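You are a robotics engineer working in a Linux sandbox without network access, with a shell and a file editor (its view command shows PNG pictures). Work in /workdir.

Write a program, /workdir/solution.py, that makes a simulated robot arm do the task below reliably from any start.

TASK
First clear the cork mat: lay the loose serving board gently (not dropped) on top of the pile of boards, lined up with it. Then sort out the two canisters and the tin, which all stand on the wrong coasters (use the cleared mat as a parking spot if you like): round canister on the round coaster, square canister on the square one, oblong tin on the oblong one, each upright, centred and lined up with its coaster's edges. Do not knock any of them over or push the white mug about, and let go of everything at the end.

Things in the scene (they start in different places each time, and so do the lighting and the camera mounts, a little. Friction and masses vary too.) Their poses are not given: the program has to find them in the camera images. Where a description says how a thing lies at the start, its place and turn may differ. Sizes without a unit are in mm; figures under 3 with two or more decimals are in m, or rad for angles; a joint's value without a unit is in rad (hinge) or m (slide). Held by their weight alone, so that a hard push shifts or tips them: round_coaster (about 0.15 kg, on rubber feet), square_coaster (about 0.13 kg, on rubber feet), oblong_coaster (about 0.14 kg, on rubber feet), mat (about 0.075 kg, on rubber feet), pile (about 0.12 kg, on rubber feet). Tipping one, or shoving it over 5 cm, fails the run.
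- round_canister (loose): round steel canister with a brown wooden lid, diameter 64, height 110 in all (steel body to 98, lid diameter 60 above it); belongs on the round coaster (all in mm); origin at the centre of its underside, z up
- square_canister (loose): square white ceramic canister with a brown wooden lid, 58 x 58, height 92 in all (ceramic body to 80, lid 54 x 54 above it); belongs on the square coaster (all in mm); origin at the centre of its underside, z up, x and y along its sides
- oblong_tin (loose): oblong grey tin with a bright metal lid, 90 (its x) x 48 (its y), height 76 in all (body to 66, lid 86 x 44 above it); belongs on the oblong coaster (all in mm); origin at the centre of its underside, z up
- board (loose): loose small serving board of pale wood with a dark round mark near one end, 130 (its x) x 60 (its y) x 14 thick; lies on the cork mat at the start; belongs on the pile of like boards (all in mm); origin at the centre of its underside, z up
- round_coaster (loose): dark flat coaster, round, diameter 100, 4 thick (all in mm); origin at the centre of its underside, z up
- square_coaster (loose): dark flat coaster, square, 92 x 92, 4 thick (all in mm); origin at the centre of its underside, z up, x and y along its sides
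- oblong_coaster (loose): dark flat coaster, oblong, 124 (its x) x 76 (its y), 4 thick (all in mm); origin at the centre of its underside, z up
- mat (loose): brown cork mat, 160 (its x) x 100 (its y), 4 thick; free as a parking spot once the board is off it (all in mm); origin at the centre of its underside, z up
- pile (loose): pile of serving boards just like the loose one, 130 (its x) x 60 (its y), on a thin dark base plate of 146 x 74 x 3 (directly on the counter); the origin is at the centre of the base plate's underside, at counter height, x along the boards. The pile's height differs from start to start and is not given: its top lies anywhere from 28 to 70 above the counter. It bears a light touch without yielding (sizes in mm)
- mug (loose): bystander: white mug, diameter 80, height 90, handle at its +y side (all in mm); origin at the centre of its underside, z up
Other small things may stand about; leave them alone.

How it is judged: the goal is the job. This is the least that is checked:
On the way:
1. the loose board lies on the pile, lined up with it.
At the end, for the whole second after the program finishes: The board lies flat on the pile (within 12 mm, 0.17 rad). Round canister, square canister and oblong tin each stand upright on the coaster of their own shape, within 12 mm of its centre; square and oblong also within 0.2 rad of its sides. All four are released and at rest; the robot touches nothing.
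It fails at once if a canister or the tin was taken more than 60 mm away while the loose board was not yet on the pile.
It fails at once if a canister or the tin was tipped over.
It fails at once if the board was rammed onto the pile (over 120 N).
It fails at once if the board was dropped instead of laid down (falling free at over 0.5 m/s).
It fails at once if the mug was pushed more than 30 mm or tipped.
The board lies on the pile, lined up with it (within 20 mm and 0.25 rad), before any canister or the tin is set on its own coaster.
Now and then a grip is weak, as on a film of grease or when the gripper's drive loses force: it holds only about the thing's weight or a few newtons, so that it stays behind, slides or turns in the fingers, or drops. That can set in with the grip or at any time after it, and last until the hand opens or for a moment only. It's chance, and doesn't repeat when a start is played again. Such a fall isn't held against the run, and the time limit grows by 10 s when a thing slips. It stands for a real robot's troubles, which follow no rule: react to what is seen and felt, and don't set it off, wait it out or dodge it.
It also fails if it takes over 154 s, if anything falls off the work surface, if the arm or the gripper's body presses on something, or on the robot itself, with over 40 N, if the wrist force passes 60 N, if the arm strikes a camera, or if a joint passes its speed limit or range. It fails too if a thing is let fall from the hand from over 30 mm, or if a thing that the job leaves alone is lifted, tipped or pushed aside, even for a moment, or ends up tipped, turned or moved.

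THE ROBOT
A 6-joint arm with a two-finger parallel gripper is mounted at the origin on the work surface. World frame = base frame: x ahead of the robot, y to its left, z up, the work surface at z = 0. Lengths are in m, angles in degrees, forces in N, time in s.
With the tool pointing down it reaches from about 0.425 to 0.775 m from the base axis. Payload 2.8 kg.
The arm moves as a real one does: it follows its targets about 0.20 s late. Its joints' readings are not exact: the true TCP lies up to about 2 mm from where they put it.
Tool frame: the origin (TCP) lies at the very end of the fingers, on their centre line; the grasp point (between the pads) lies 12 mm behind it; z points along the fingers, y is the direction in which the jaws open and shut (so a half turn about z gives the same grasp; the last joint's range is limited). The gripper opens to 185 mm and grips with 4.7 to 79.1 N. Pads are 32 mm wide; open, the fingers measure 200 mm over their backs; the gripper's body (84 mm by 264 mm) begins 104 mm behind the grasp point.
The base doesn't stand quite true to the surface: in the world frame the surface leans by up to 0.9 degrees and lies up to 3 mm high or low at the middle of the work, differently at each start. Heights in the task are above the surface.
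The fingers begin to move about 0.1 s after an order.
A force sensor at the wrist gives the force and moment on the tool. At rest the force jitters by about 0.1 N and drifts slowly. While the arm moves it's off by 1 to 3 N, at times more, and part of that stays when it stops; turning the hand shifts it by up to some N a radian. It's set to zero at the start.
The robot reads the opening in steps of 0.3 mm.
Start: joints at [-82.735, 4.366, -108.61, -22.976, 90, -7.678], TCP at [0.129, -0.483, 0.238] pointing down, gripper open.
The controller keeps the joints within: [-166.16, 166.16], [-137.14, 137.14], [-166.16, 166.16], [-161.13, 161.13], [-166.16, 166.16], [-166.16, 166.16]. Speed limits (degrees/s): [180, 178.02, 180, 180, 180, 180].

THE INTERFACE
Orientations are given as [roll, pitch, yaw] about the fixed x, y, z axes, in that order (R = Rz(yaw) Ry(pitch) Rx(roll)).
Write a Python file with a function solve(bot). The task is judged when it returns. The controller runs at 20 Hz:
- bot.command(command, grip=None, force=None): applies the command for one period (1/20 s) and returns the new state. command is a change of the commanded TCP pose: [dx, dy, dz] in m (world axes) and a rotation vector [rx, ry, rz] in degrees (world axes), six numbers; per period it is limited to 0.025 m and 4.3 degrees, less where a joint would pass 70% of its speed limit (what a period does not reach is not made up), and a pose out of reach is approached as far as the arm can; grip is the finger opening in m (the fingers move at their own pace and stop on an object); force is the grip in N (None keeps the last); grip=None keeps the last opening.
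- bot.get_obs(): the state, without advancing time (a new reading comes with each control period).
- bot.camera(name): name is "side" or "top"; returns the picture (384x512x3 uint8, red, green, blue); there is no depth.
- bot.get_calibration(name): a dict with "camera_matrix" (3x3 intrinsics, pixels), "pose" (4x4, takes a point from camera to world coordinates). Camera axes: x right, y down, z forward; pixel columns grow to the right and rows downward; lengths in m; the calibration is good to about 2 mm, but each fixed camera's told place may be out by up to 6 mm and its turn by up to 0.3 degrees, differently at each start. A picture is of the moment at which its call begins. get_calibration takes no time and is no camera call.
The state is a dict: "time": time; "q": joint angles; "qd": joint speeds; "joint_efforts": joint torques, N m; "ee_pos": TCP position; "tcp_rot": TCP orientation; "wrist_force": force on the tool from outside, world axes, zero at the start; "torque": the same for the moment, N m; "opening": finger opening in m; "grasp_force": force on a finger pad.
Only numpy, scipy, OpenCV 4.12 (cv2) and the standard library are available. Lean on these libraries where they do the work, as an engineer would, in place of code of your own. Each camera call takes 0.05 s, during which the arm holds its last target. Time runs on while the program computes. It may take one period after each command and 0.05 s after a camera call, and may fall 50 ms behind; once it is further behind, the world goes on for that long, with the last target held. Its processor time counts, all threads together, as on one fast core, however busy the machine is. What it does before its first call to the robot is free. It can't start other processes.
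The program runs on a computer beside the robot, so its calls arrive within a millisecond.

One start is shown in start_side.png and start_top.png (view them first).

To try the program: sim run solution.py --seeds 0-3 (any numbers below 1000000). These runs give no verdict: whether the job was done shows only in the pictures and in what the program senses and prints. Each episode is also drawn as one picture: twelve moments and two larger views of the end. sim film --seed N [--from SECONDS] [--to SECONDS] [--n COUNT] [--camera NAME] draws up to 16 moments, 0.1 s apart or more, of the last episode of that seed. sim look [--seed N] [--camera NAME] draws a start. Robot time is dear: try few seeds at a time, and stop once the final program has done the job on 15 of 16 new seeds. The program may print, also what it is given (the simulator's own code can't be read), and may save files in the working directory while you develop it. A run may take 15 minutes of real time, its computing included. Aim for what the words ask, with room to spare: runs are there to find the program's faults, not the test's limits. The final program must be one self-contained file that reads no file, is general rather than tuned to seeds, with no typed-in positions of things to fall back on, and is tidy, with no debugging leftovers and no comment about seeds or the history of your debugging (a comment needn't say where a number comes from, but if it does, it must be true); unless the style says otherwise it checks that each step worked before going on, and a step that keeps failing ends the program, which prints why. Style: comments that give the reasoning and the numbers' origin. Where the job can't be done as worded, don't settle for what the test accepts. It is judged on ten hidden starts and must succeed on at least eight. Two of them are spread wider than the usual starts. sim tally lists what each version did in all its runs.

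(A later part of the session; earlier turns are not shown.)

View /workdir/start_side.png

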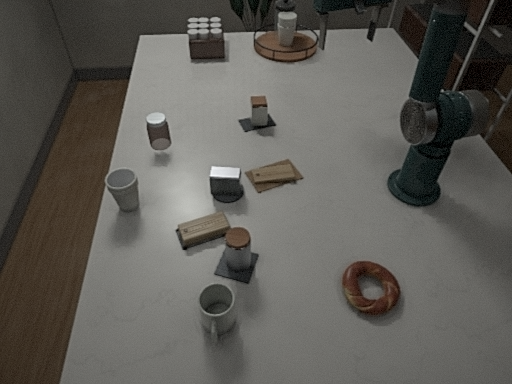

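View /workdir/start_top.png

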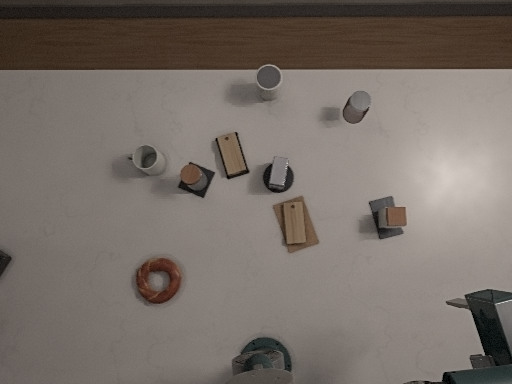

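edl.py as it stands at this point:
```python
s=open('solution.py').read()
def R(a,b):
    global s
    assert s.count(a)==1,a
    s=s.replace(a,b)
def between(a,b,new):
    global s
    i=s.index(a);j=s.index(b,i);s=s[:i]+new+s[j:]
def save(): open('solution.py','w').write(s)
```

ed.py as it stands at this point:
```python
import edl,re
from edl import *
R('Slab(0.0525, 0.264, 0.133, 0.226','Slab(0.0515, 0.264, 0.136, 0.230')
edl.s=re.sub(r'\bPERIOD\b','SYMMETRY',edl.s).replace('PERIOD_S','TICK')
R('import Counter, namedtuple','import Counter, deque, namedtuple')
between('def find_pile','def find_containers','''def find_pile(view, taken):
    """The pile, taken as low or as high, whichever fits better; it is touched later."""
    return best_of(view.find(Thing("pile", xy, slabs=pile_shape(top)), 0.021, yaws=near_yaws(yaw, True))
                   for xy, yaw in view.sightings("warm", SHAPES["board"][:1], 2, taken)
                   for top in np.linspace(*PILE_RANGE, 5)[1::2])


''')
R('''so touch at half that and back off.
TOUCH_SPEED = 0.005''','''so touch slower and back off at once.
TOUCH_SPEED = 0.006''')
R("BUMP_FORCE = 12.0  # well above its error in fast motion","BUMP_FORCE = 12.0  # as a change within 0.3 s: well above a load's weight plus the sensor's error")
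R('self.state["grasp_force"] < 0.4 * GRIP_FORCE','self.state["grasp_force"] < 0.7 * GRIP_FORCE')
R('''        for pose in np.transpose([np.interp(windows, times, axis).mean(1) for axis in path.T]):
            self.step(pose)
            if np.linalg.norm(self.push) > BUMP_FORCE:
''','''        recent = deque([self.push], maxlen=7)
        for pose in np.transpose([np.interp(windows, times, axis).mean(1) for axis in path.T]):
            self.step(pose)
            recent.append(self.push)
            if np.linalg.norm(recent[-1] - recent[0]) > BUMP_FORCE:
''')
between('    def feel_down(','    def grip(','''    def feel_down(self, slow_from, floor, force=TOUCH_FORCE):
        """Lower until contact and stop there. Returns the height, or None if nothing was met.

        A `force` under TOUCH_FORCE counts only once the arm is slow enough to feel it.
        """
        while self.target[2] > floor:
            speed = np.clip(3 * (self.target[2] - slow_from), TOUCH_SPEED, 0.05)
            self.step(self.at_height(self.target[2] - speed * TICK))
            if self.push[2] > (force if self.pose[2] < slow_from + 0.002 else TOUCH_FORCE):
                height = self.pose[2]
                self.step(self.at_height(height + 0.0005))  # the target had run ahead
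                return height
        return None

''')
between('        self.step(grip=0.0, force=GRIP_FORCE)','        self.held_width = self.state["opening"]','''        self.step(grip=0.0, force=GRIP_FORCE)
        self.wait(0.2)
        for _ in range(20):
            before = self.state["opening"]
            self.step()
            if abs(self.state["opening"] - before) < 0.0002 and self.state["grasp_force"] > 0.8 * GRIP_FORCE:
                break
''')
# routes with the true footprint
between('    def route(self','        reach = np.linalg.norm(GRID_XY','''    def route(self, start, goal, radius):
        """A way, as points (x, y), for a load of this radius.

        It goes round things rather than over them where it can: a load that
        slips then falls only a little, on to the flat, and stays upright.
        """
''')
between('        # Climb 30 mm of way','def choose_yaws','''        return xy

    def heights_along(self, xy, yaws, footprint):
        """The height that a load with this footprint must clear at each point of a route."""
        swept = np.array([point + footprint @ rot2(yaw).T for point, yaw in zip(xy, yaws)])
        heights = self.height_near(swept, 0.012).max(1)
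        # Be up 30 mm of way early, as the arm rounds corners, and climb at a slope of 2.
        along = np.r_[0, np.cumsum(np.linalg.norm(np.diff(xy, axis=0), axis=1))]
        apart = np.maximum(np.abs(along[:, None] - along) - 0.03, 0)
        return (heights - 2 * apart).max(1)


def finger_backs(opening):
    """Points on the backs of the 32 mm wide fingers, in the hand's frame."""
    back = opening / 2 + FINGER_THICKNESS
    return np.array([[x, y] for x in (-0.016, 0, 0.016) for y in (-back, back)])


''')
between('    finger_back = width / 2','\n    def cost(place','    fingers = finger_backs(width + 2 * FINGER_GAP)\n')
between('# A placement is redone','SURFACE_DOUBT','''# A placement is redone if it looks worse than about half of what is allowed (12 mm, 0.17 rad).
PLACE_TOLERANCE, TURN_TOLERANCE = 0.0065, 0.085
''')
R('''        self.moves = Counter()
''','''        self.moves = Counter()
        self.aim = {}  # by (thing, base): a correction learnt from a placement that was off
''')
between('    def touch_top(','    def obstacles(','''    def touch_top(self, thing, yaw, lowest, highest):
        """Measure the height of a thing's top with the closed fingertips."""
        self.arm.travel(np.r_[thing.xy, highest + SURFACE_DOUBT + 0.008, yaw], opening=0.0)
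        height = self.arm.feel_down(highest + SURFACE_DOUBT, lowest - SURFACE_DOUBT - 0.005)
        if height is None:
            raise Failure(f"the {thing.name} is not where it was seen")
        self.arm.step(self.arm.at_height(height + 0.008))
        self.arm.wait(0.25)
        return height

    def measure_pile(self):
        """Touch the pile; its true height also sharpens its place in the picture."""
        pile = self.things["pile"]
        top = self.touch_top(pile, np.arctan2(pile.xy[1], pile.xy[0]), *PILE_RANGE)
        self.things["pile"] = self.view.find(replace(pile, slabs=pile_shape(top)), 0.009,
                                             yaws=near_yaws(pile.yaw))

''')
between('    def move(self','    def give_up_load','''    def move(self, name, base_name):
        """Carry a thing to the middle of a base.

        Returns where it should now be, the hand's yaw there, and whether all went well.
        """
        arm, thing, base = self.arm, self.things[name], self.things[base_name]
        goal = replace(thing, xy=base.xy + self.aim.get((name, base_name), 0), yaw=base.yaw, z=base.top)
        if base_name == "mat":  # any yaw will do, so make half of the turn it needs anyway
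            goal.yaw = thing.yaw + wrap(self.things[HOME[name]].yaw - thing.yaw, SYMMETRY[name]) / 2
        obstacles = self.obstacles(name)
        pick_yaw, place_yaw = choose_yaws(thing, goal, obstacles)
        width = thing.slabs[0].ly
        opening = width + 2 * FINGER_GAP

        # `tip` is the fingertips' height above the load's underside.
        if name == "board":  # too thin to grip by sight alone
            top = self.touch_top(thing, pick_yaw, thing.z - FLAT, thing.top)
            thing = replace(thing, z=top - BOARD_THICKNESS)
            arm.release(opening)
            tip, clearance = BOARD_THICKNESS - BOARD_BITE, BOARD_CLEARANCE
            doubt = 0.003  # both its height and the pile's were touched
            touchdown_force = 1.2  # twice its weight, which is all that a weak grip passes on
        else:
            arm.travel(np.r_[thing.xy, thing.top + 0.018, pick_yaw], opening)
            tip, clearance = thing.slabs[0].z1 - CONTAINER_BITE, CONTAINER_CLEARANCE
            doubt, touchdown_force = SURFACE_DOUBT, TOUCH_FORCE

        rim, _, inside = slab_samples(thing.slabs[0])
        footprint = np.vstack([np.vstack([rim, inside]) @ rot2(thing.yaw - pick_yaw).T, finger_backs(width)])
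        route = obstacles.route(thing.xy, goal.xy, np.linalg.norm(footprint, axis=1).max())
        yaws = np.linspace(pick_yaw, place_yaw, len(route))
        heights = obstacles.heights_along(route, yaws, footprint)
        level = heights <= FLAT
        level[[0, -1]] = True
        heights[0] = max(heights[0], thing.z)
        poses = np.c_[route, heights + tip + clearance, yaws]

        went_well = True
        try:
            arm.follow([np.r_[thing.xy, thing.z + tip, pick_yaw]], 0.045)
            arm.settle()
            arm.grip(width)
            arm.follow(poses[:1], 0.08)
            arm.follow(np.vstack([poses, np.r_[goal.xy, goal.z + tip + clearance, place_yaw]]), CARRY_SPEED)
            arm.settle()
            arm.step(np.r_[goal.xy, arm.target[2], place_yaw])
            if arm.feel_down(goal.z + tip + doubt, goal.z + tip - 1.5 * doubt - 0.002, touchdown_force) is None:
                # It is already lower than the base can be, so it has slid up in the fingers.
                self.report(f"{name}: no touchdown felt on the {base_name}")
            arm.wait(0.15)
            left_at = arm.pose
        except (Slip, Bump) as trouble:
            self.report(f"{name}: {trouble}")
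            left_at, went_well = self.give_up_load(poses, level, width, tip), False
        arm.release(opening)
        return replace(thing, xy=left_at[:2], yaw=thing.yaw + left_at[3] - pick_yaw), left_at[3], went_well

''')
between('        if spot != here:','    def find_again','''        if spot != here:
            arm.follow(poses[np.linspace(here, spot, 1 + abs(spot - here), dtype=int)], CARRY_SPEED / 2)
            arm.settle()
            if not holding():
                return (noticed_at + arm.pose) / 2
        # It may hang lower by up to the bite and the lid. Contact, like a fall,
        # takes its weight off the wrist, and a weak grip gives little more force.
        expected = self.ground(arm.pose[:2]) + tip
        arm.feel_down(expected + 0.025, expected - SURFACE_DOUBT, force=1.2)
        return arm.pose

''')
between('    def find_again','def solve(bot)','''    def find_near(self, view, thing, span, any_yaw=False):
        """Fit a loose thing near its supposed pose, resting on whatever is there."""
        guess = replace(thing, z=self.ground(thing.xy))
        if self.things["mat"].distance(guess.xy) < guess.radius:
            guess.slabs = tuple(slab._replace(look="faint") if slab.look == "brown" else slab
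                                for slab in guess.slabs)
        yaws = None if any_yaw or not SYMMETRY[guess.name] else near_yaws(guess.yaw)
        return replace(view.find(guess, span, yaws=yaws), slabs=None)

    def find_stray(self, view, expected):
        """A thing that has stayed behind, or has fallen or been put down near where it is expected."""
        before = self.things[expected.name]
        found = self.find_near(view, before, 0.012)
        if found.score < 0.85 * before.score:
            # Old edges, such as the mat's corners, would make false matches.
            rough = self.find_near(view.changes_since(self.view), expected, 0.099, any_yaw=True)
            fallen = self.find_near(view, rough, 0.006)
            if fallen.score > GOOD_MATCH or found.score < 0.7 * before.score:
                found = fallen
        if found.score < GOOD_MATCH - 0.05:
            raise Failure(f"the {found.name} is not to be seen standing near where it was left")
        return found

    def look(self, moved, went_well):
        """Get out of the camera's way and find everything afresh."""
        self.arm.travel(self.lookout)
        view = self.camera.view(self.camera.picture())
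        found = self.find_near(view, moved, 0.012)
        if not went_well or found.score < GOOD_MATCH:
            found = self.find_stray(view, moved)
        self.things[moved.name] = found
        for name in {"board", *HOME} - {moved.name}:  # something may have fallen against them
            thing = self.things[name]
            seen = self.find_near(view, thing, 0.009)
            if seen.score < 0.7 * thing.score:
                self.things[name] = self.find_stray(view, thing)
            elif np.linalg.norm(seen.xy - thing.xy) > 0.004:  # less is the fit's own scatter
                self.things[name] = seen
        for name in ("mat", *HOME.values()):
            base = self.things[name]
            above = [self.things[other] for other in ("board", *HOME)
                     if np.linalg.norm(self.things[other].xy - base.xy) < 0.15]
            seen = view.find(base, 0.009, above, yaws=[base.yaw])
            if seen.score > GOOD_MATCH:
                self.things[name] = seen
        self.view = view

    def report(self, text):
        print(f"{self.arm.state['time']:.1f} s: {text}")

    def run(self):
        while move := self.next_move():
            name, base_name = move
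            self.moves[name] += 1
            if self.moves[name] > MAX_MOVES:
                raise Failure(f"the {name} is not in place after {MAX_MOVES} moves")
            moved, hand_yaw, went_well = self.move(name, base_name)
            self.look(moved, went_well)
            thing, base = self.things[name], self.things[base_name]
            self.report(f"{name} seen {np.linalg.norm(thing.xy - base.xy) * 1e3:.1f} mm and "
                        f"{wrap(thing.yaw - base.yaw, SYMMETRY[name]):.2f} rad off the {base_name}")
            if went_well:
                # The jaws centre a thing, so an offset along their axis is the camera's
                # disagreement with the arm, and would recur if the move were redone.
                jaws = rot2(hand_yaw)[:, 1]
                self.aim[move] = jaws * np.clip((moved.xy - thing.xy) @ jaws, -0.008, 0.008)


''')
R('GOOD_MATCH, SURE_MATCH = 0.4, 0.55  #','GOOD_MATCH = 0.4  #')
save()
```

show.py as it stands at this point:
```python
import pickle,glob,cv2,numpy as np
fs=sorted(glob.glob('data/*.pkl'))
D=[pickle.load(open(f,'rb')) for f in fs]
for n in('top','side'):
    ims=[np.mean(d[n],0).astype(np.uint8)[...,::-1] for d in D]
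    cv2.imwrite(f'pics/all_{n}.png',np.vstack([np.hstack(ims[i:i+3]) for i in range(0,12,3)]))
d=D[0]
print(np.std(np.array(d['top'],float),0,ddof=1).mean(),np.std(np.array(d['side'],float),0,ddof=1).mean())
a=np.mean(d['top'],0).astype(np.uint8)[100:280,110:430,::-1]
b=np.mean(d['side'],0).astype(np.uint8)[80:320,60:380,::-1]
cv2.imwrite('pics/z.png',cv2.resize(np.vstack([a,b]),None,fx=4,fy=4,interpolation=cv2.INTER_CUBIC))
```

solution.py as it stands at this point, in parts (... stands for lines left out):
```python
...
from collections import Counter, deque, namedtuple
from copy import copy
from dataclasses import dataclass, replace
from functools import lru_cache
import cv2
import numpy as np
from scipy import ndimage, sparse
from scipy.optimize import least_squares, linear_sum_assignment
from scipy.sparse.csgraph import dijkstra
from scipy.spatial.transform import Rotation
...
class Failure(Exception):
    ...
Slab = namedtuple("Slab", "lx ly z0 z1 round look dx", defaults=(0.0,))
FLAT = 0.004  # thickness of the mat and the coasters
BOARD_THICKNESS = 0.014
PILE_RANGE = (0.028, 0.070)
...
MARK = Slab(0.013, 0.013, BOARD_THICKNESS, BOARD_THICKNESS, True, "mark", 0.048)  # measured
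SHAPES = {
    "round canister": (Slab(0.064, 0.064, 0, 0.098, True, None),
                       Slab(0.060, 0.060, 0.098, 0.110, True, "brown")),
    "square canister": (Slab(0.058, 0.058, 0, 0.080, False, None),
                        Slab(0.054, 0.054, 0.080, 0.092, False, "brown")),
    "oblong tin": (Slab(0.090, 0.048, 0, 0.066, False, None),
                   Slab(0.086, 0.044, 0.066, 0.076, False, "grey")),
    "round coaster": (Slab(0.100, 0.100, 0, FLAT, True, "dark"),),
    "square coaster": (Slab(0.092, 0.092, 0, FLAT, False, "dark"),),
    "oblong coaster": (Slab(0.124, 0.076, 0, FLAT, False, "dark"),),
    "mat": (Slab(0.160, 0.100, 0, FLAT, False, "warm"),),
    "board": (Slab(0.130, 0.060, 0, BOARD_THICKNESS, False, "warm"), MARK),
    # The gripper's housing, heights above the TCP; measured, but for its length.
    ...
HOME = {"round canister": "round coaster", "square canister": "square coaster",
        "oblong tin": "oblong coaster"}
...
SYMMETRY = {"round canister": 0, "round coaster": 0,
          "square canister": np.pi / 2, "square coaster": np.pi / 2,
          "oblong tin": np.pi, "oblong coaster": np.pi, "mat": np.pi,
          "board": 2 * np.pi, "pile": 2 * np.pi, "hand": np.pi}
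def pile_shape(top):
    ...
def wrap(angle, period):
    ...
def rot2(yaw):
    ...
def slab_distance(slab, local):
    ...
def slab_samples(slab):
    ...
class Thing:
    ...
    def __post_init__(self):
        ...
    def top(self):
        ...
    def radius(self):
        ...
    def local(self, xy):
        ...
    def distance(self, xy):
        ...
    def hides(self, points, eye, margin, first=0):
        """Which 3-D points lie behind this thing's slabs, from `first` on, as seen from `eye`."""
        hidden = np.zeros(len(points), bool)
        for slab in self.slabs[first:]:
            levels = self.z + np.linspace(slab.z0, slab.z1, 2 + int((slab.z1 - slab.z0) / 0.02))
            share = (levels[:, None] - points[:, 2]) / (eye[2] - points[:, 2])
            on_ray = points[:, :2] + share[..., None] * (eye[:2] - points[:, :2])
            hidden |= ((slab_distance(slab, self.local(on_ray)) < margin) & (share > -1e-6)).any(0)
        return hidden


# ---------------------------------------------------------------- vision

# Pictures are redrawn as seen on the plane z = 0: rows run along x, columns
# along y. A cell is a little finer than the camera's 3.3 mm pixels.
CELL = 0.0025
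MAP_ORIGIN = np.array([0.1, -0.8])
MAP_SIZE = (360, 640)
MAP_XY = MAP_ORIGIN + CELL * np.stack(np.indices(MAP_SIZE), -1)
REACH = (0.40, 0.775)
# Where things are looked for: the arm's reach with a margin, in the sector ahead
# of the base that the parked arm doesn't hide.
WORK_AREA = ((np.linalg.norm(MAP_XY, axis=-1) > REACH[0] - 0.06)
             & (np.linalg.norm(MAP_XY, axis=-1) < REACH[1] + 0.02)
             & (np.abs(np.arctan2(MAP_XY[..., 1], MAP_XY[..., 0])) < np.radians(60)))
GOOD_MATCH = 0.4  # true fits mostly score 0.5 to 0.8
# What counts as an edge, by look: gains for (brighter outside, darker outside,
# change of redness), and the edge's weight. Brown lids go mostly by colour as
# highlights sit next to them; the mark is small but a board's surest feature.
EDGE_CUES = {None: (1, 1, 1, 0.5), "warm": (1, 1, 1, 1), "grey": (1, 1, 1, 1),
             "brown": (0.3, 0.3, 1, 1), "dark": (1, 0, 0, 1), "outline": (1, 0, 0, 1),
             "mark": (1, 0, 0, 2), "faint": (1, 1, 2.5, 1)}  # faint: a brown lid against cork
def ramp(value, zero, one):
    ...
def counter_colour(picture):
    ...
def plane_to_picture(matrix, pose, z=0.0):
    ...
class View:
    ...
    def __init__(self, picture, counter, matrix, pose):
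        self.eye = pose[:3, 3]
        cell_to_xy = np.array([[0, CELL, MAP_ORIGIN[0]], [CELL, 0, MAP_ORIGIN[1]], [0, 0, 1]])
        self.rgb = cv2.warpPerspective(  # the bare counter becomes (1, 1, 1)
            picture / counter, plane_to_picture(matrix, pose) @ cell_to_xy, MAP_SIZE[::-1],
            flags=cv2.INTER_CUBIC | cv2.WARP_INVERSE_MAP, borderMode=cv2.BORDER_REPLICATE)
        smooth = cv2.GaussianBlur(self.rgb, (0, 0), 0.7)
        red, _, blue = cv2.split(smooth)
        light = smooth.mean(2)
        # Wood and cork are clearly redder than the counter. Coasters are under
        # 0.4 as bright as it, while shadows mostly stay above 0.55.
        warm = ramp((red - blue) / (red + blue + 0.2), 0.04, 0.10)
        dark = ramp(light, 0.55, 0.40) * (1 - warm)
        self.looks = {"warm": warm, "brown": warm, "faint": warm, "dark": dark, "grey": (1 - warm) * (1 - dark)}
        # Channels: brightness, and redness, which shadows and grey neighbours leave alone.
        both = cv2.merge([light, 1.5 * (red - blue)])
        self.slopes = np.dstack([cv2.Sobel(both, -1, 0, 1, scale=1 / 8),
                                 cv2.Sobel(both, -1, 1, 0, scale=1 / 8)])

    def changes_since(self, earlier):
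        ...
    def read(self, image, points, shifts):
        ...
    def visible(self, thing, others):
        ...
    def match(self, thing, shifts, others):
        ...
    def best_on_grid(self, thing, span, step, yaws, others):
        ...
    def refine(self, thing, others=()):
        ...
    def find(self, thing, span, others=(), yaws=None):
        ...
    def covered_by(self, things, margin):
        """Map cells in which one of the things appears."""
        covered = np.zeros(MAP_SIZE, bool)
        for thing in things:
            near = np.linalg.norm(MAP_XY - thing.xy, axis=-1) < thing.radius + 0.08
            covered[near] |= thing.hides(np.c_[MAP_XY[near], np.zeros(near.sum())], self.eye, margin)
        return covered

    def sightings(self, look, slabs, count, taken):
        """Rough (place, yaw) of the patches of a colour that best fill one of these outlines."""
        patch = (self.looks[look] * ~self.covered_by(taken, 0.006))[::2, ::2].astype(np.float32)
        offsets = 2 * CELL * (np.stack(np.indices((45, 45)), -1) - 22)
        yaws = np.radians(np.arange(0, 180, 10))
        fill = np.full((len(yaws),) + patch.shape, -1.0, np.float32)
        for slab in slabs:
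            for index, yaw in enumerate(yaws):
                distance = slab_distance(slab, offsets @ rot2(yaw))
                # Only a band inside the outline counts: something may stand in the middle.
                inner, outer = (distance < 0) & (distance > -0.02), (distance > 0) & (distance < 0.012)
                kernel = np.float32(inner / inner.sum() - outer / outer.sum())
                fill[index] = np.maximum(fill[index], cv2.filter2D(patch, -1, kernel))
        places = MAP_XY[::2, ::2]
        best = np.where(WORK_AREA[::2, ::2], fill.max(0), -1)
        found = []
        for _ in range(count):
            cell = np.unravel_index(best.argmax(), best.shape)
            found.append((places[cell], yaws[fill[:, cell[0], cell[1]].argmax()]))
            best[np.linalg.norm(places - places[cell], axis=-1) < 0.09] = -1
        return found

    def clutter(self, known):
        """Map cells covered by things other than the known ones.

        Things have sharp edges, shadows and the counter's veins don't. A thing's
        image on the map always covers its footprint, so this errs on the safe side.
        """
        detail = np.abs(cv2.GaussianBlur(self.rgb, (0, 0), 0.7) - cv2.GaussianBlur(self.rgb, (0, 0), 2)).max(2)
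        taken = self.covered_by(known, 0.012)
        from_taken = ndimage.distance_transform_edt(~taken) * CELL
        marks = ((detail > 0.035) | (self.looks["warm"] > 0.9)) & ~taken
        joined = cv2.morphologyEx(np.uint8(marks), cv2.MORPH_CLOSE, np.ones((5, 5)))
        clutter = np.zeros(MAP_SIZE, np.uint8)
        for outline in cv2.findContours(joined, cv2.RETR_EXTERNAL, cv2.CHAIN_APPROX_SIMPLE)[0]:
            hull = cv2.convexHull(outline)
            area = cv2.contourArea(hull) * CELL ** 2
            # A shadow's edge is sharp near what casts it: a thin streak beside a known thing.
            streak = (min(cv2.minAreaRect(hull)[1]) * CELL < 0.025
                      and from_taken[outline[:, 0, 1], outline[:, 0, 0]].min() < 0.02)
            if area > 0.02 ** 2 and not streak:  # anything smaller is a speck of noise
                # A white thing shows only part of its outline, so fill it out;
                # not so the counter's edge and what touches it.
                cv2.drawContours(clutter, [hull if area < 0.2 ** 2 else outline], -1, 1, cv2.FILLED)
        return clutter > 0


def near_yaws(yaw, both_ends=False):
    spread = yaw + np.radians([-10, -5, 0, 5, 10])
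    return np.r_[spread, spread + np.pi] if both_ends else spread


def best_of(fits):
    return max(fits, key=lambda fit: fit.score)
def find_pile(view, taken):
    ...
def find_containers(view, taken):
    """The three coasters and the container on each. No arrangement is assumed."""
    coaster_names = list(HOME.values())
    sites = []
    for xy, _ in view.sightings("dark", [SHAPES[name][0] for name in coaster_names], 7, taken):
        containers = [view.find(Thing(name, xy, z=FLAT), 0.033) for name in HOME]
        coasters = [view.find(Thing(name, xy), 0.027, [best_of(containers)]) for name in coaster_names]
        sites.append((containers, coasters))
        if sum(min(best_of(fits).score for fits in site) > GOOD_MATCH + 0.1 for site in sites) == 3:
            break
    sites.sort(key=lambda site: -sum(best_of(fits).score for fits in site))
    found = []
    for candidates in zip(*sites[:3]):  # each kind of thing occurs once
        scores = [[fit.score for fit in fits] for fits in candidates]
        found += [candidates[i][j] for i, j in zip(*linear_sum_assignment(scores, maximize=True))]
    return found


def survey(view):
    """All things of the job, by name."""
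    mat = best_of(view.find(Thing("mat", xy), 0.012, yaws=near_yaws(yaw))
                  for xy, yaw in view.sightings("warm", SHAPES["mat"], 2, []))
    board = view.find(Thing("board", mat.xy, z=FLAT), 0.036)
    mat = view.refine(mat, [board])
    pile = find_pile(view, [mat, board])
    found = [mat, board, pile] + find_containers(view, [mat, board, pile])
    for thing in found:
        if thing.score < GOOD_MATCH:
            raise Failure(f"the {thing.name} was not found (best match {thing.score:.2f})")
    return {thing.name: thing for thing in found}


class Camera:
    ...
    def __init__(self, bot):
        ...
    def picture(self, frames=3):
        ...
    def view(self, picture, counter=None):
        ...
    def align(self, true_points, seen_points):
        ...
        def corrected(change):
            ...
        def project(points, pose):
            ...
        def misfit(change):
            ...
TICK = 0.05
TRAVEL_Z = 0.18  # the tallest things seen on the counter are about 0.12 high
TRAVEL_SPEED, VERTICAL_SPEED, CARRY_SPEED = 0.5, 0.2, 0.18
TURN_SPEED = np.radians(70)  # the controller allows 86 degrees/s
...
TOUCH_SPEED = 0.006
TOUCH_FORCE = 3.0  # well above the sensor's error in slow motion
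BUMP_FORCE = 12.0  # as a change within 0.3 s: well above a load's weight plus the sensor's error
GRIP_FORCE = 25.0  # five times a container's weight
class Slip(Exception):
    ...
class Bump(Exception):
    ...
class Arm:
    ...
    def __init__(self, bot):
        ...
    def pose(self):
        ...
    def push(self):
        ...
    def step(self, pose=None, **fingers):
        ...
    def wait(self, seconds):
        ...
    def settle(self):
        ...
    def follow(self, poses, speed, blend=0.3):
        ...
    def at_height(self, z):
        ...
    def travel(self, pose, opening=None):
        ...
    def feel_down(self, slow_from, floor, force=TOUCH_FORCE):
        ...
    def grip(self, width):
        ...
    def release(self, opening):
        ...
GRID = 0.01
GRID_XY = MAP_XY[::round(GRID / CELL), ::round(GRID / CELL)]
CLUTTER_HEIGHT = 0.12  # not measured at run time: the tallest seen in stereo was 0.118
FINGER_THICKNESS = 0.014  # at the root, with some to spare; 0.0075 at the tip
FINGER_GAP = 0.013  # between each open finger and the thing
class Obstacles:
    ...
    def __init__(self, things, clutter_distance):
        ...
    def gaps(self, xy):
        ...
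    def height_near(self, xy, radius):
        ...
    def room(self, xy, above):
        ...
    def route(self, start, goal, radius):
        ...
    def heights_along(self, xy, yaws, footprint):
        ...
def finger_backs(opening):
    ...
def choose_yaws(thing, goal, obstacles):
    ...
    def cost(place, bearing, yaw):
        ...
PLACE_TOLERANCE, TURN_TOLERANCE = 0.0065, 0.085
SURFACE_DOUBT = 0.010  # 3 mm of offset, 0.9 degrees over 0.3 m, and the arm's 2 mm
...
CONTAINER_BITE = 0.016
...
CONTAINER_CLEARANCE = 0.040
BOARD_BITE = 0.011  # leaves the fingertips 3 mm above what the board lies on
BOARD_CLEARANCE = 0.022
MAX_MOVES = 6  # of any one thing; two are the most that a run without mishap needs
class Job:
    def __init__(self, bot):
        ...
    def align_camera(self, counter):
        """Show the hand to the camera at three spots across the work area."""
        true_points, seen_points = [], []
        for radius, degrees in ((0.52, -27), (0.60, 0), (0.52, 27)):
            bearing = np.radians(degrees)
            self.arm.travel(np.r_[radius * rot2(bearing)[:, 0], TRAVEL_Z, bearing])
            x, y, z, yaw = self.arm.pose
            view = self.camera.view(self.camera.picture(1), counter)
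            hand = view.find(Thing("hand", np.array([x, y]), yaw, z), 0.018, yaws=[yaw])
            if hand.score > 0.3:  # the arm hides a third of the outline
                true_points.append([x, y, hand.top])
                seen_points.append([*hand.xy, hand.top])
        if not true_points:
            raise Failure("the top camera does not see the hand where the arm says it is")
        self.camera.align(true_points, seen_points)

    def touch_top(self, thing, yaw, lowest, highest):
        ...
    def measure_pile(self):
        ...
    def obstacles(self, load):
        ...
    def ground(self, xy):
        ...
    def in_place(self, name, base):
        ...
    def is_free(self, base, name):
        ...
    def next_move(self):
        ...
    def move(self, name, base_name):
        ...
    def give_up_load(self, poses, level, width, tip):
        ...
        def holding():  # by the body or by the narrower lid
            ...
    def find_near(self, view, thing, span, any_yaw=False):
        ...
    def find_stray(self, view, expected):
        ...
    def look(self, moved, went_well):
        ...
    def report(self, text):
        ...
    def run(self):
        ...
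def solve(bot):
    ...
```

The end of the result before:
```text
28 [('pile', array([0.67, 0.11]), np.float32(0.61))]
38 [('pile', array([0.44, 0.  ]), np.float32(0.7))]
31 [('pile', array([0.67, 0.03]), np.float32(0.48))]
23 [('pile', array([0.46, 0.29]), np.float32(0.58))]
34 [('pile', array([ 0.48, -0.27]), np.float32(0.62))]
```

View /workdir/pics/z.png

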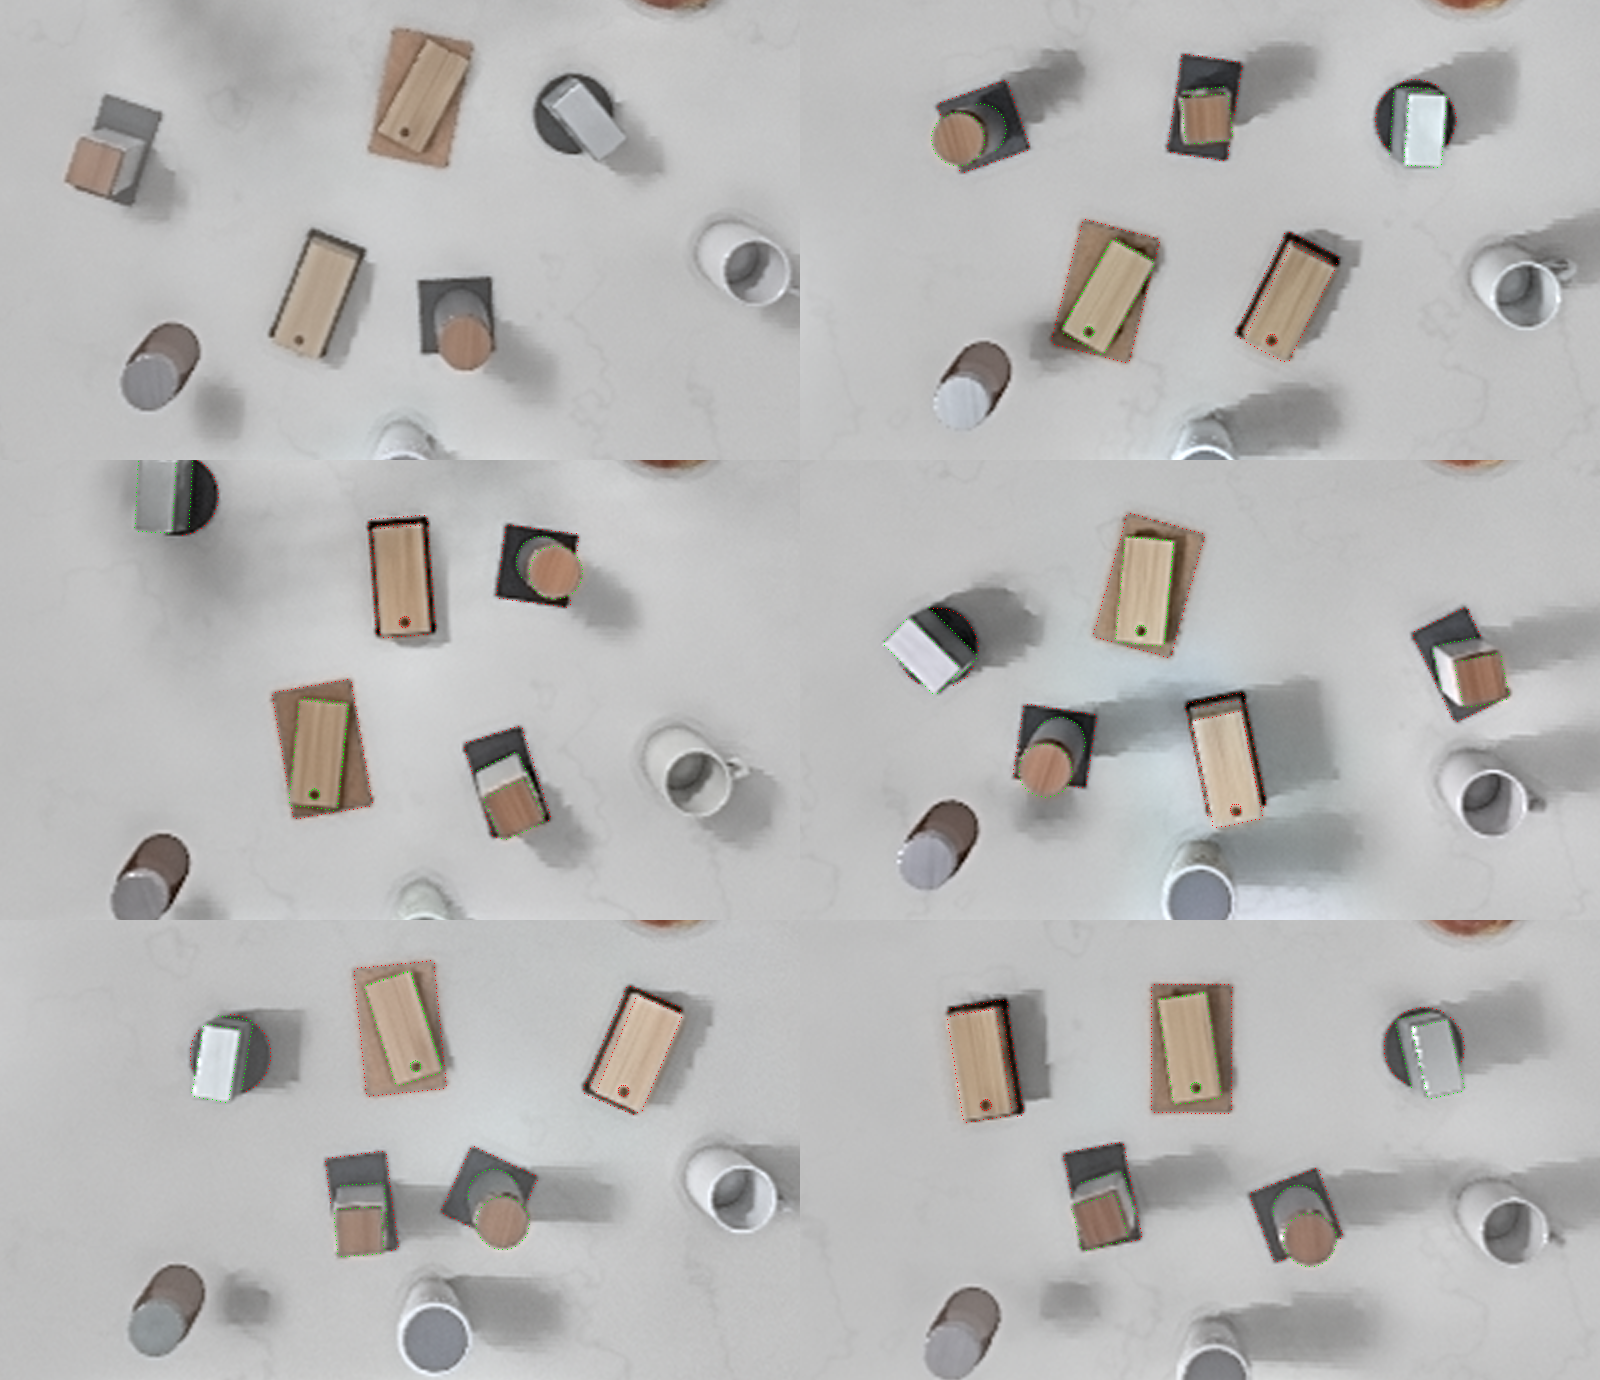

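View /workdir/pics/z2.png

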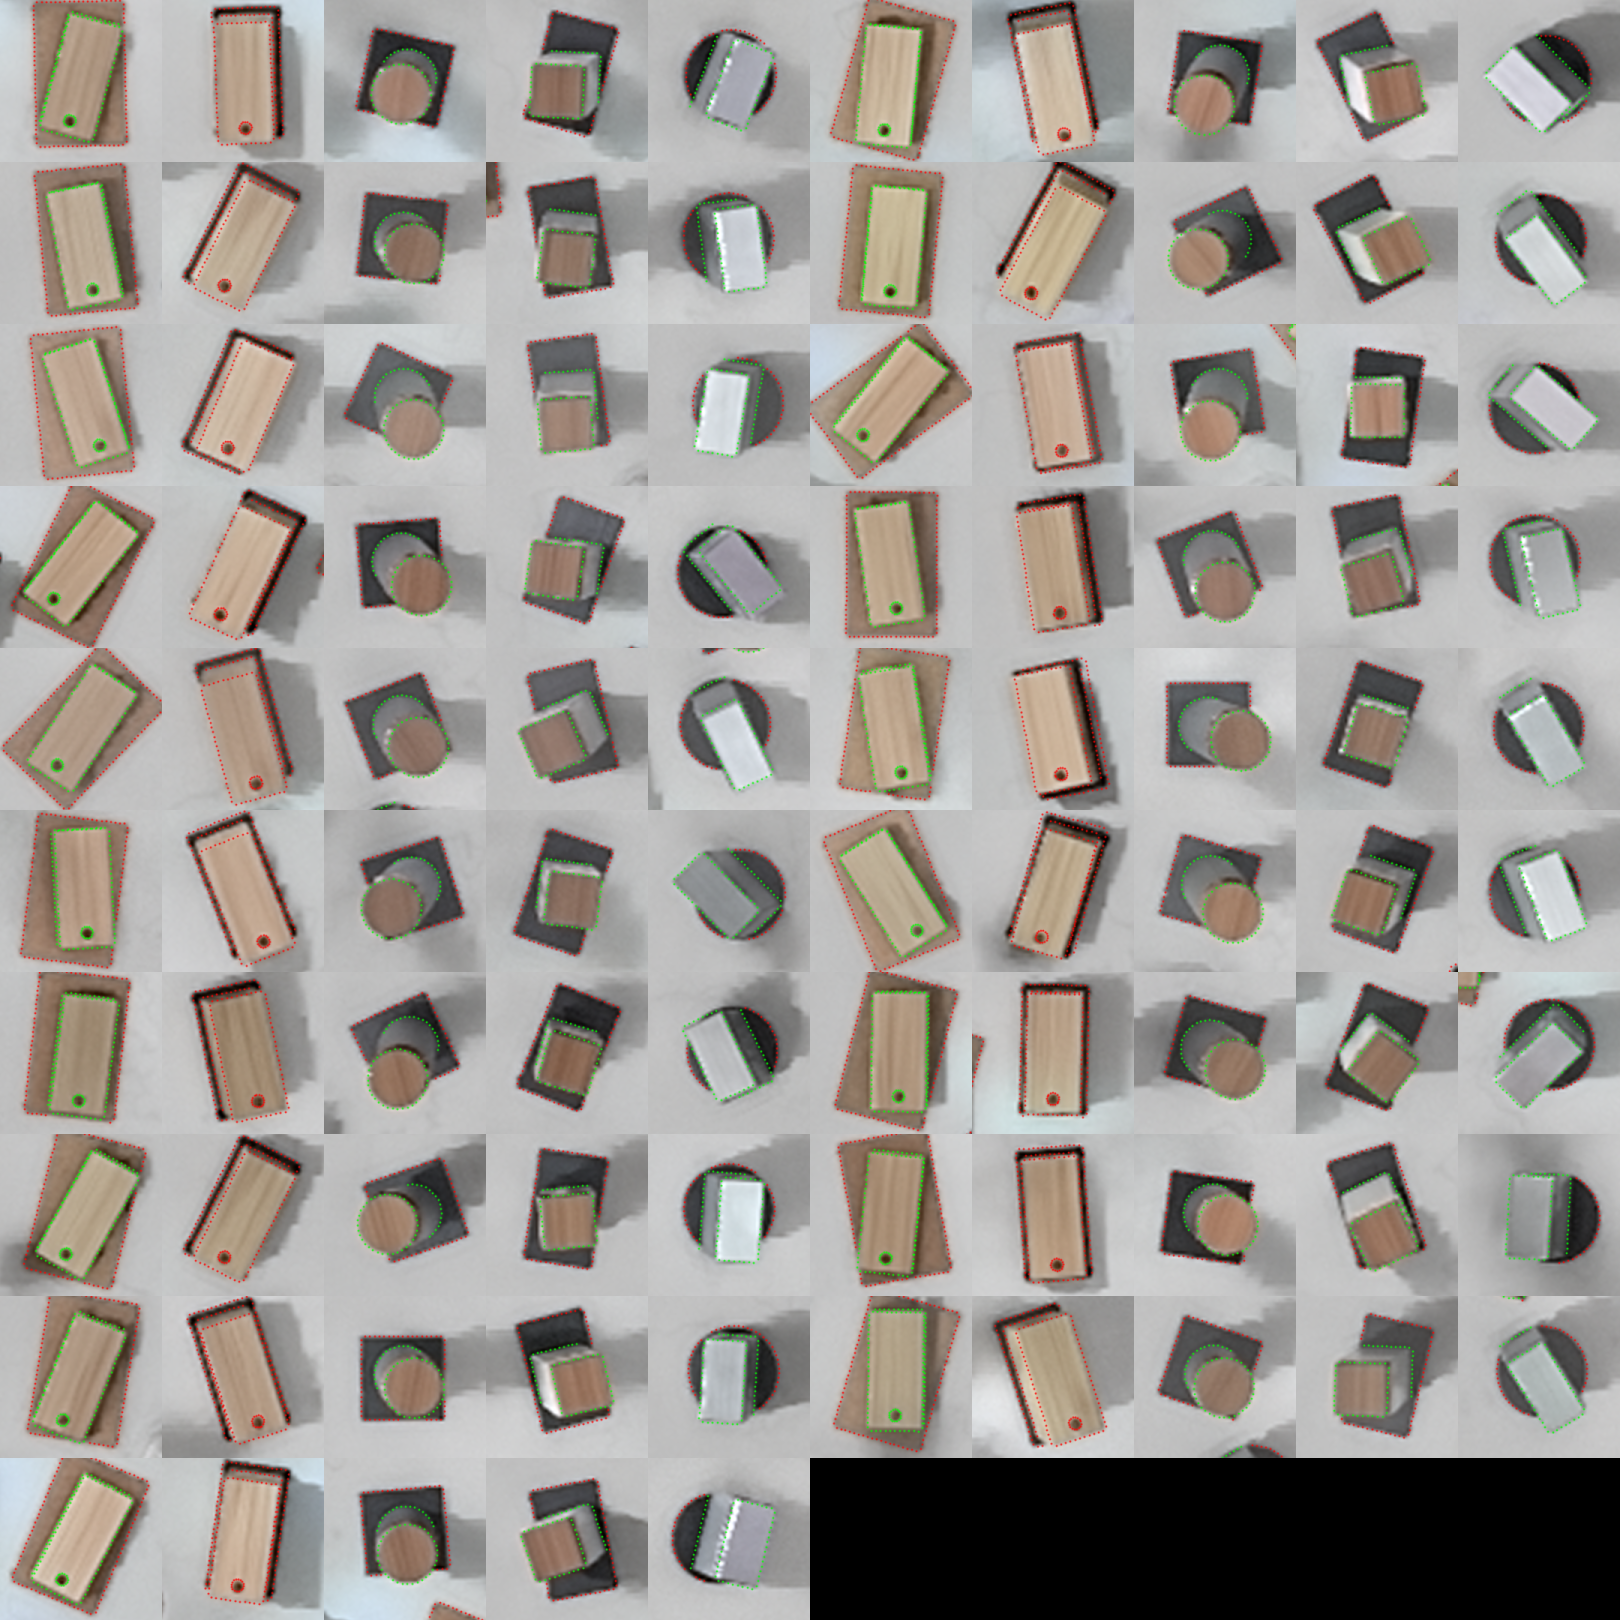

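```bash
cd /workdir; cat > ed.py <<'E'
from edl import *
between('        # Wood and cork are clearly','        # Channels:','''        # Wood and cork are clearly redder than the counter. Coasters are about 0.3
        # as bright as it, but sheen took one to 0.6, the same as a shadow; so
        # "dark" is lenient and it is the sharp outline that tells them apart.
        warm = ramp((red - blue) / (red + blue + 0.2), 0.03, 0.08)
        self.looks = {"warm": warm, "brown": warm, "faint": warm,
                      "dark": ramp(light, 0.9, 0.7) * (1 - warm),
                      "grey": ramp(light, 0.4, 0.55) * (1 - warm)}
        self.darkness = ramp(light, 0.95, 0.3) * (1 - warm)
''')
R('def sightings(self, look, slabs','def sightings(self, colour, slabs')
R('(self.looks[look] * ~self','(colour * ~self')
R('view.sightings("warm", SHAPES["board"]','view.sightings(view.looks["warm"], SHAPES["board"]')
R('view.sightings("warm", SHAPES["mat"]','view.sightings(view.looks["warm"], SHAPES["mat"]')
between('    for xy, _ in view.sightings("dark"','    sites.sort(','''    # A brown lid gives a place away even where its coaster is pale.
    dark = view.sightings(view.darkness, [SHAPES[name][0] for name in coaster_names], 12, taken)
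    lids = view.sightings(view.looks["warm"], SHAPES["round canister"][1:], 3, taken)
    lid_height = FLAT + SHAPES["square canister"][1].z1
    places = [xy for xy, _ in dark]
    places[3:3] = [xy + (view.eye[:2] - xy) * lid_height / view.eye[2] for xy, _ in lids]
    for xy in places:
        if any(np.linalg.norm(best_of(site[0]).xy - xy) < 0.09 for site in sites if quality(site) > SURE_MATCH):
            continue
        containers = [view.find(Thing(name, xy, z=FLAT), 0.033) for name in HOME]
        container = best_of(containers)
        sites.append((containers, [view.find(Thing(name, container.xy), 0.024, [container])
                                   for name in coaster_names]))
        if sum(quality(site) > SURE_MATCH for site in sites) == 3:
            break
''')
between('    sites.sort(','    found = []\n    for candidates','''    distinct = []
    for site in sorted(sites, key=quality, reverse=True):
        if all(np.linalg.norm(best_of(site[0]).xy - best_of(kept[0]).xy) > 0.07 for kept in distinct):
            distinct.append(site)
''')
R('zip(*sites[:3])','zip(*distinct[:3])')
R('''    sites = []
''','''
    def quality(site):
        return min(best_of(fits).score for fits in site)

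    sites = []  # each is (the fits of every container, the fits of every coaster)
''')
R('GOOD_MATCH = 0.4  # true fits mostly score 0.5 to 0.8','GOOD_MATCH, SURE_MATCH = 0.3, 0.45  # true fits score 0.5 to 0.8, less under sheen')
R('if fallen.score > GOOD_MATCH or','if fallen.score > SURE_MATCH or')
R('found.score < GOOD_MATCH - 0.05','found.score < GOOD_MATCH')
R('if not went_well or found.score < GOOD_MATCH','if not went_well or found.score < GOOD_MATCH')
R('            if seen.score > GOOD_MATCH:\n','            if seen.score > SURE_MATCH:\n')
R('if hand.score > 0.3:','if hand.score > GOOD_MATCH:')
between('            hull = cv2.convexHull(outline)','        return clutter > 0','''            # A white thing shows only part of its outline, so fill it out;
            # not so the counter's edge and what touches it.
            hull = cv2.convexHull(outline)
            area = cv2.contourArea(hull) * CELL ** 2
            if area < 0.02 ** 2:  # a speck of noise
                continue
            patch = cv2.drawContours(np.zeros(MAP_SIZE, np.uint8), [hull if area < 0.2 ** 2 else outline],
                                     -1, 1, cv2.FILLED) * ~taken
            # A shadow's edge is sharp near what casts it: a thin streak beside a known thing.
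            thickness = 2 * CELL * cv2.distanceTransform(patch, cv2.DIST_L2, 3).max()
            if thickness > 0.035 or from_taken[outline[:, 0, 1], outline[:, 0, 0]].min() > 0.02:
                clutter |= patch
''')
save()
E
python3 ed.py
cat > t6.py <<'E'
import pickle,cv2,numpy as np,glob,time,solution as S
from multiprocessing import Pool
def f(a):
    i,fn=a;d=pickle.load(open(fn,'rb'));c=d['cal_top'];out=[];ref=None
    I=np.mean(d['top'][:3],0).astype(np.float32);bg=S.counter_colour(I);rng=np.random.default_rng(i)
    for name,J in (('plain',I),('sheen',(I+.7*bg)/1.7),('dim',I*.4+rng.normal(0,1.5,I.shape).astype(np.float32))):
        v=S.View(J,S.counter_colour(np.clip(J,0,255)),c['camera_matrix'],c['pose']);t=time.process_time()
        try:T=S.survey(v)
        except S.Failure as e: out.append(f'{name}: FAIL {e}');continue
        ref=ref or T
        e=max((np.linalg.norm(T[k].xy-ref[k].xy)*1e3,k) for k in T);y=max(abs(S.wrap(T[k].yaw-ref[k].yaw,S.SYMMETRY[k])) for k in T)
        on=''.join(min(S.HOME.values(),key=lambda c:np.linalg.norm(T[c].xy-T[k].xy))[0] for k in S.HOME)
        out.append('%s %s min %.2f d %.1f %s y %.2f t %.1f'%(name,on,min(t.score for t in T.values()),e[0],e[1] if e[0]>4 else '',y,time.process_time()-t))
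    return i-12,' | '.join(out)
with Pool(4) as p:
    for r in p.map(f,list(enumerate(sorted(glob.glob('data/*.pkl'))))): print(*r)
E
OPENBLAS_NUM_THREADS=1 python3 t6.py
```

```text
-12 plain sor min 0.51 d 0.0  y 0.00 t 2.6 | sheen: FAIL the square coaster was not found (best match 0.26) | dim sor min 0.52 d 0.9  y 0.03 t 2.0
-11 plain sor min 0.34 d 0.0  y 0.00 t 4.2 | sheen sor min 0.39 d 81.5 oblong tin y 0.21 t 4.4 | dim sor min 0.37 d 2.0  y 0.03 t 4.1
-10 plain: FAIL the pile was not found (best match 0.26) | sheen sor min 0.38 d 0.0  y 0.00 t 3.6 | dim sor min 0.33 d 561.2 pile y 2.74 t 1.7
-9 plain sor min 0.53 d 0.0  y 0.00 t 1.8 | sheen: FAIL the round canister was not found (best match 0.30) | dim sor min 0.50 d 1.5  y 0.04 t 1.7
-8 plain sor min 0.53 d 0.0  y 0.00 t 2.4 | sheen: FAIL the square coaster was not found (best match 0.29) | dim sor min 0.57 d 4.9 pile y 0.11 t 2.0
-7 plain sor min 0.54 d 0.0  y 0.00 t 1.8 | sheen: FAIL the square coaster was not found (best match 0.26) | dim sor min 0.54 d 3.4  y 0.05 t 1.8
-6 plain sor min 0.52 d 0.0  y 0.00 t 1.7 | sheen sor min 0.32 d 1.3  y 0.01 t 4.0 | dim sor min 0.51 d 3.6  y 0.07 t 1.8
-5 plain sor min 0.55 d 0.0  y 0.00 t 1.8 | sheen: FAIL the round canister was not found (best match 0.03) | dim sor min 0.54 d 2.5  y 0.01 t 1.7
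-4 plain sor min 0.53 d 0.0  y 0.00 t 2.0 | sheen sor min 0.30 d 1.3  y 0.03 t 4.4 | dim sor min 0.54 d 1.4  y 0.07 t 2.0
-3 plain sor min 0.58 d 0.0  y 0.00 t 1.8 | sheen sor min 0.37 d 1.6  y 0.01 t 4.6 | dim sor min 0.58 d 5.0 oblong tin y 0.03 t 1.8
-2 plain sor min 0.46 d 0.0  y 0.00 t 1.7 | sheen sor min 0.32 d 4.1 pile y 0.13 t 4.2 | dim sor min 0.47 d 1.3  y 0.03 t 1.8
-1 plain sor min 0.58 d 0.0  y 0.00 t 1.8 | sheen sor min 0.39 d 2.0  y 0.05 t 4.0 | dim sor min 0.58 d 1.3  y 0.03 t 1.7
0 plain sor min 0.50 d 0.0  y 0.00 t 1.8 | sheen: FAIL the round canister was not found (best match 0.29) | dim sor min 0.51 d 4.6 oblong tin y 0.05 t 1.9
1 plain sor min 0.53 d 0.0  y 0.00 t 2.0 | sheen sor min 0.35 d 5.9 oblong tin y 0.01 t 4.1 | dim sor min 0.34 d 24.5 oblong tin y 0.09 t 3.5
2 plain sor min 0.50 d 0.0  y 0.00 t 1.7 | sheen: FAIL the mat was not found (best match 0.29) | dim sor min 0.47 d 2.1  y 0.03 t 1.8
3 plain sor min 0.52 d 0.0  y 0.00 t 1.7 | sheen sor min 0.33 d 4.4 pile y 0.04 t 4.0 | dim sor min 0.53 d 4.8 square canister y 0.05 t 1.7
4 plain sor min 0.54 d 0.0  y 0.00 t 1.7 | sheen sor min 0.38 d 1.5  y 0.02 t 3.4 | dim sor min 0.30 d 267.7 pile y 3.13 t 1.7
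5 plain sor min 0.59 d 0.0  y 0.00 t 1.6 | sheen sor min 0.41 d 4.1 oblong tin y 0.01 t 3.9 | dim sor min 0.59 d 0.6  y 0.03 t 1.7
6 plain sor min 0.56 d 0.0  y 0.00 t 1.7 | sheen: FAIL the square coaster was not found (best match 0.21) | dim sor min 0.56 d 5.3 round coaster y 0.01 t 1.7
7 plain sor min 0.56 d 0.0  y 0.00 t 1.7 | sheen: FAIL the oblong tin was not found (best match 0.23) | dim sor min 0.55 d 1.3  y 0.01 t 1.7
8 plain sor min 0.56 d 0.0  y 0.00 t 1.8 | sheen: FAIL the round canister was not found (best match 0.05) | dim sor min 0.56 d 1.3  y 0.01 t 1.6
9 plain sor min 0.49 d 0.0  y 0.00 t 1.6 | sheen: FAIL the round canister was not found (best match 0.25) | dim sor min 0.48 d 2.2  y 0.03 t 1.7
10 plain sor min 0.57 d 0.0  y 0.00 t 1.6 | sheen sor min 0.39 d 2.6  y 0.01 t 4.0 | dim sor min 0.55 d 5.8 pile y 0.15 t 1.7
11 plain sor min 0.54 d 0.0  y 0.00 t 1.7 | sheen sor min 0.34 d 1.9  y 0.03 t 3.7 | dim sor min 0.53 d 2.2  y 0.03 t 1.8
12 plain sor min 0.56 d 0.0  y 0.00 t 1.7 | sheen sor min 0.39 d 1.1  y 0.03 t 3.8 | dim sor min 0.54 d 3.7  y 0.04 t 1.6
13 plain sor min 0.54 d 0.0  y 0.00 t 1.7 | sheen sor min 0.35 d 3.7  y 0.01 t 4.4 | dim sor min 0.54 d 2.0  y 0.04 t 1.8
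14 plain sor min 0.49 d 0.0  y 0.00 t 1.9 | sheen sor min 0.32 d 2.4  y 0.01 t 3.9 | dim sor min 0.49 d 1.6  y 0.03 t 1.8
15 plain sor min 0.31 d 0.0  y 0.00 t 3.3 | sheen: FAIL the round coaster was not found (best match 0.12) | dim sor min 0.31 d 1.8  y 0.04 t 3.5
16 plain sor min 0.50 d 0.0  y 0.00 t 1.7 | sheen: FAIL the pile was not found (best match 0.16) | dim sor min 0.48 d 1.3  y 0.01 t 1.7
17 plain sor min 0.31 d 0.0  y 0.00 t 3.3 | sheen: FAIL the oblong tin was not found (best match 0.26) | dim sor min 0.32 d 1.3  y 0.03 t 3.1
18 plain sor min 0.56 d 0.0  y 0.00 t 1.7 | sheen sor min 0.40 d 1.8  y 0.01 t 3.4 | dim sor min 0.32 d 603.8 pile y 3.08 t 1.7
19 plain sor min 0.52 d 0.0  y 0.00 t 1.8 | sheen: FAIL the square coaster was not found (best match 0.22) | dim sor min 0.53 d 2.0  y 0.01 t 1.6
20 plain sor min 0.53 d 0.0  y 0.00 t 1.7 | sheen sor min 0.34 d 2.5  y 0.11 t 4.0 | dim sor min 0.53 d 2.8  y 0.00 t 1.7
21 plain sor min 0.58 d 0.0  y 0.00 t 1.9 | sheen: FAIL the square coaster was not found (best match 0.21) | dim sor min 0.57 d 2.0  y 0.03 t 1.6
22 plain sor min 0.51 d 0.0  y 0.00 t 1.7 | sheen: FAIL the square canister was not found (best match 0.28) | dim sor min 0.51 d 2.2  y 0.02 t 1.8
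23 plain sor min 0.31 d 0.0  y 0.00 t 3.4 | sheen: FAIL the square canister was not found (best match 0.26) | dim sor min 0.30 d 3.0  y 0.15 t 3.6
24 plain sor min 0.38 d 0.0  y 0.00 t 2.1 | sheen sor min 0.32 d 6.8 pile y 2.97 t 4.0 | dim sor min 0.55 d 6.7 pile y 2.97 t 1.7
25 plain sor min 0.52 d 0.0  y 0.00 t 1.6 | sheen: FAIL the square canister was not found (best match 0.24) | dim sor min 0.50 d 1.2  y 0.01 t 1.8
26 plain sor min 0.49 d 0.0  y 0.00 t 1.8 | sheen: FAIL the round canister was not found (best match 0.29) | dim sor min 0.48 d 1.6  y 0.04 t 1.7
27 plain sor min 0.56 d 0.0  y 0.00 t 1.7 | sheen sor min 0.39 d 1.0  y 0.00 t 3.7 | dim sor min 0.57 d 2.9  y 0.03 t 1.7
28 plain: FAIL the pile was not found (best match 0.27) | sheen sor min 0.35 d 0.0  y 0.00 t 4.2 | dim sor min 0.42 d 9.2 pile y 0.21 t 1.6
29 plain: FAIL the oblong tin was not found (best match 0.29) | sheen: FAIL the oblong tin was not found (best match 0.20) | dim sor min 0.34 d 0.0  y 0.00 t 3.7
30 plain sor min 0.55 d 0.0  y 0.00 t 2.0 | sheen: FAIL the square coaster was not found (best match 0.28) | dim sor min 0.55 d 1.8  y 0.01 t 1.7
31 plain sor min 0.55 d 0.0  y 0.00 t 1.9 | sheen: FAIL the pile was not found (best match 0.16) | dim sor min 0.55 d 1.6  y 0.03 t 1.7
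32 plain sor min 0.50 d 0.0  y 0.00 t 1.6 | sheen: FAIL the round canister was not found (best match 0.05) | dim sor min 0.51 d 3.0  y 0.04 t 1.7
33 plain sor min 0.58 d 0.0  y 0.00 t 1.8 | sheen sor min 0.37 d 1.3  y 0.01 t 4.3 | dim sor min 0.58 d 2.9  y 0.05 t 1.7
34 plain sor min 0.53 d 0.0  y 0.00 t 1.7 | sheen sor min 0.32 d 1.0  y 0.03 t 4.1 | dim sor min 0.52 d 1.1  y 0.04 t 1.7
35 plain sor min 0.55 d 0.0  y 0.00 t 1.6 | sheen: FAIL the round canister was not found (best match 0.27) | dim sor min 0.55 d 5.0 pile y 0.03 t 1.8
36 plain sor min 0.56 d 0.0  y 0.00 t 1.7 | sheen sor min 0.33 d 6.7 pile y 0.06 t 4.6 | dim sor min 0.56 d 1.2  y 0.05 t 1.7
37 plain sor min 0.55 d 0.0  y 0.00 t 1.9 | sheen: FAIL the square coaster was not found (best match 0.07) | dim sor min 0.53 d 2.8  y 0.04 t 1.7
38 plain sor min 0.55 d 0.0  y 0.00 t 1.7 | sheen sor min 0.43 d 2.1  y 0.04 t 3.5 | dim sor min 0.55 d 2.4  y 0.07 t 1.5
39 plain sor min 0.49 d 0.0  y 0.00 t 1.5 | sheen: FAIL the mat was not found (best match 0.29) | dim sor min 0.48 d 1.7  y 0.08 t 1.6
```

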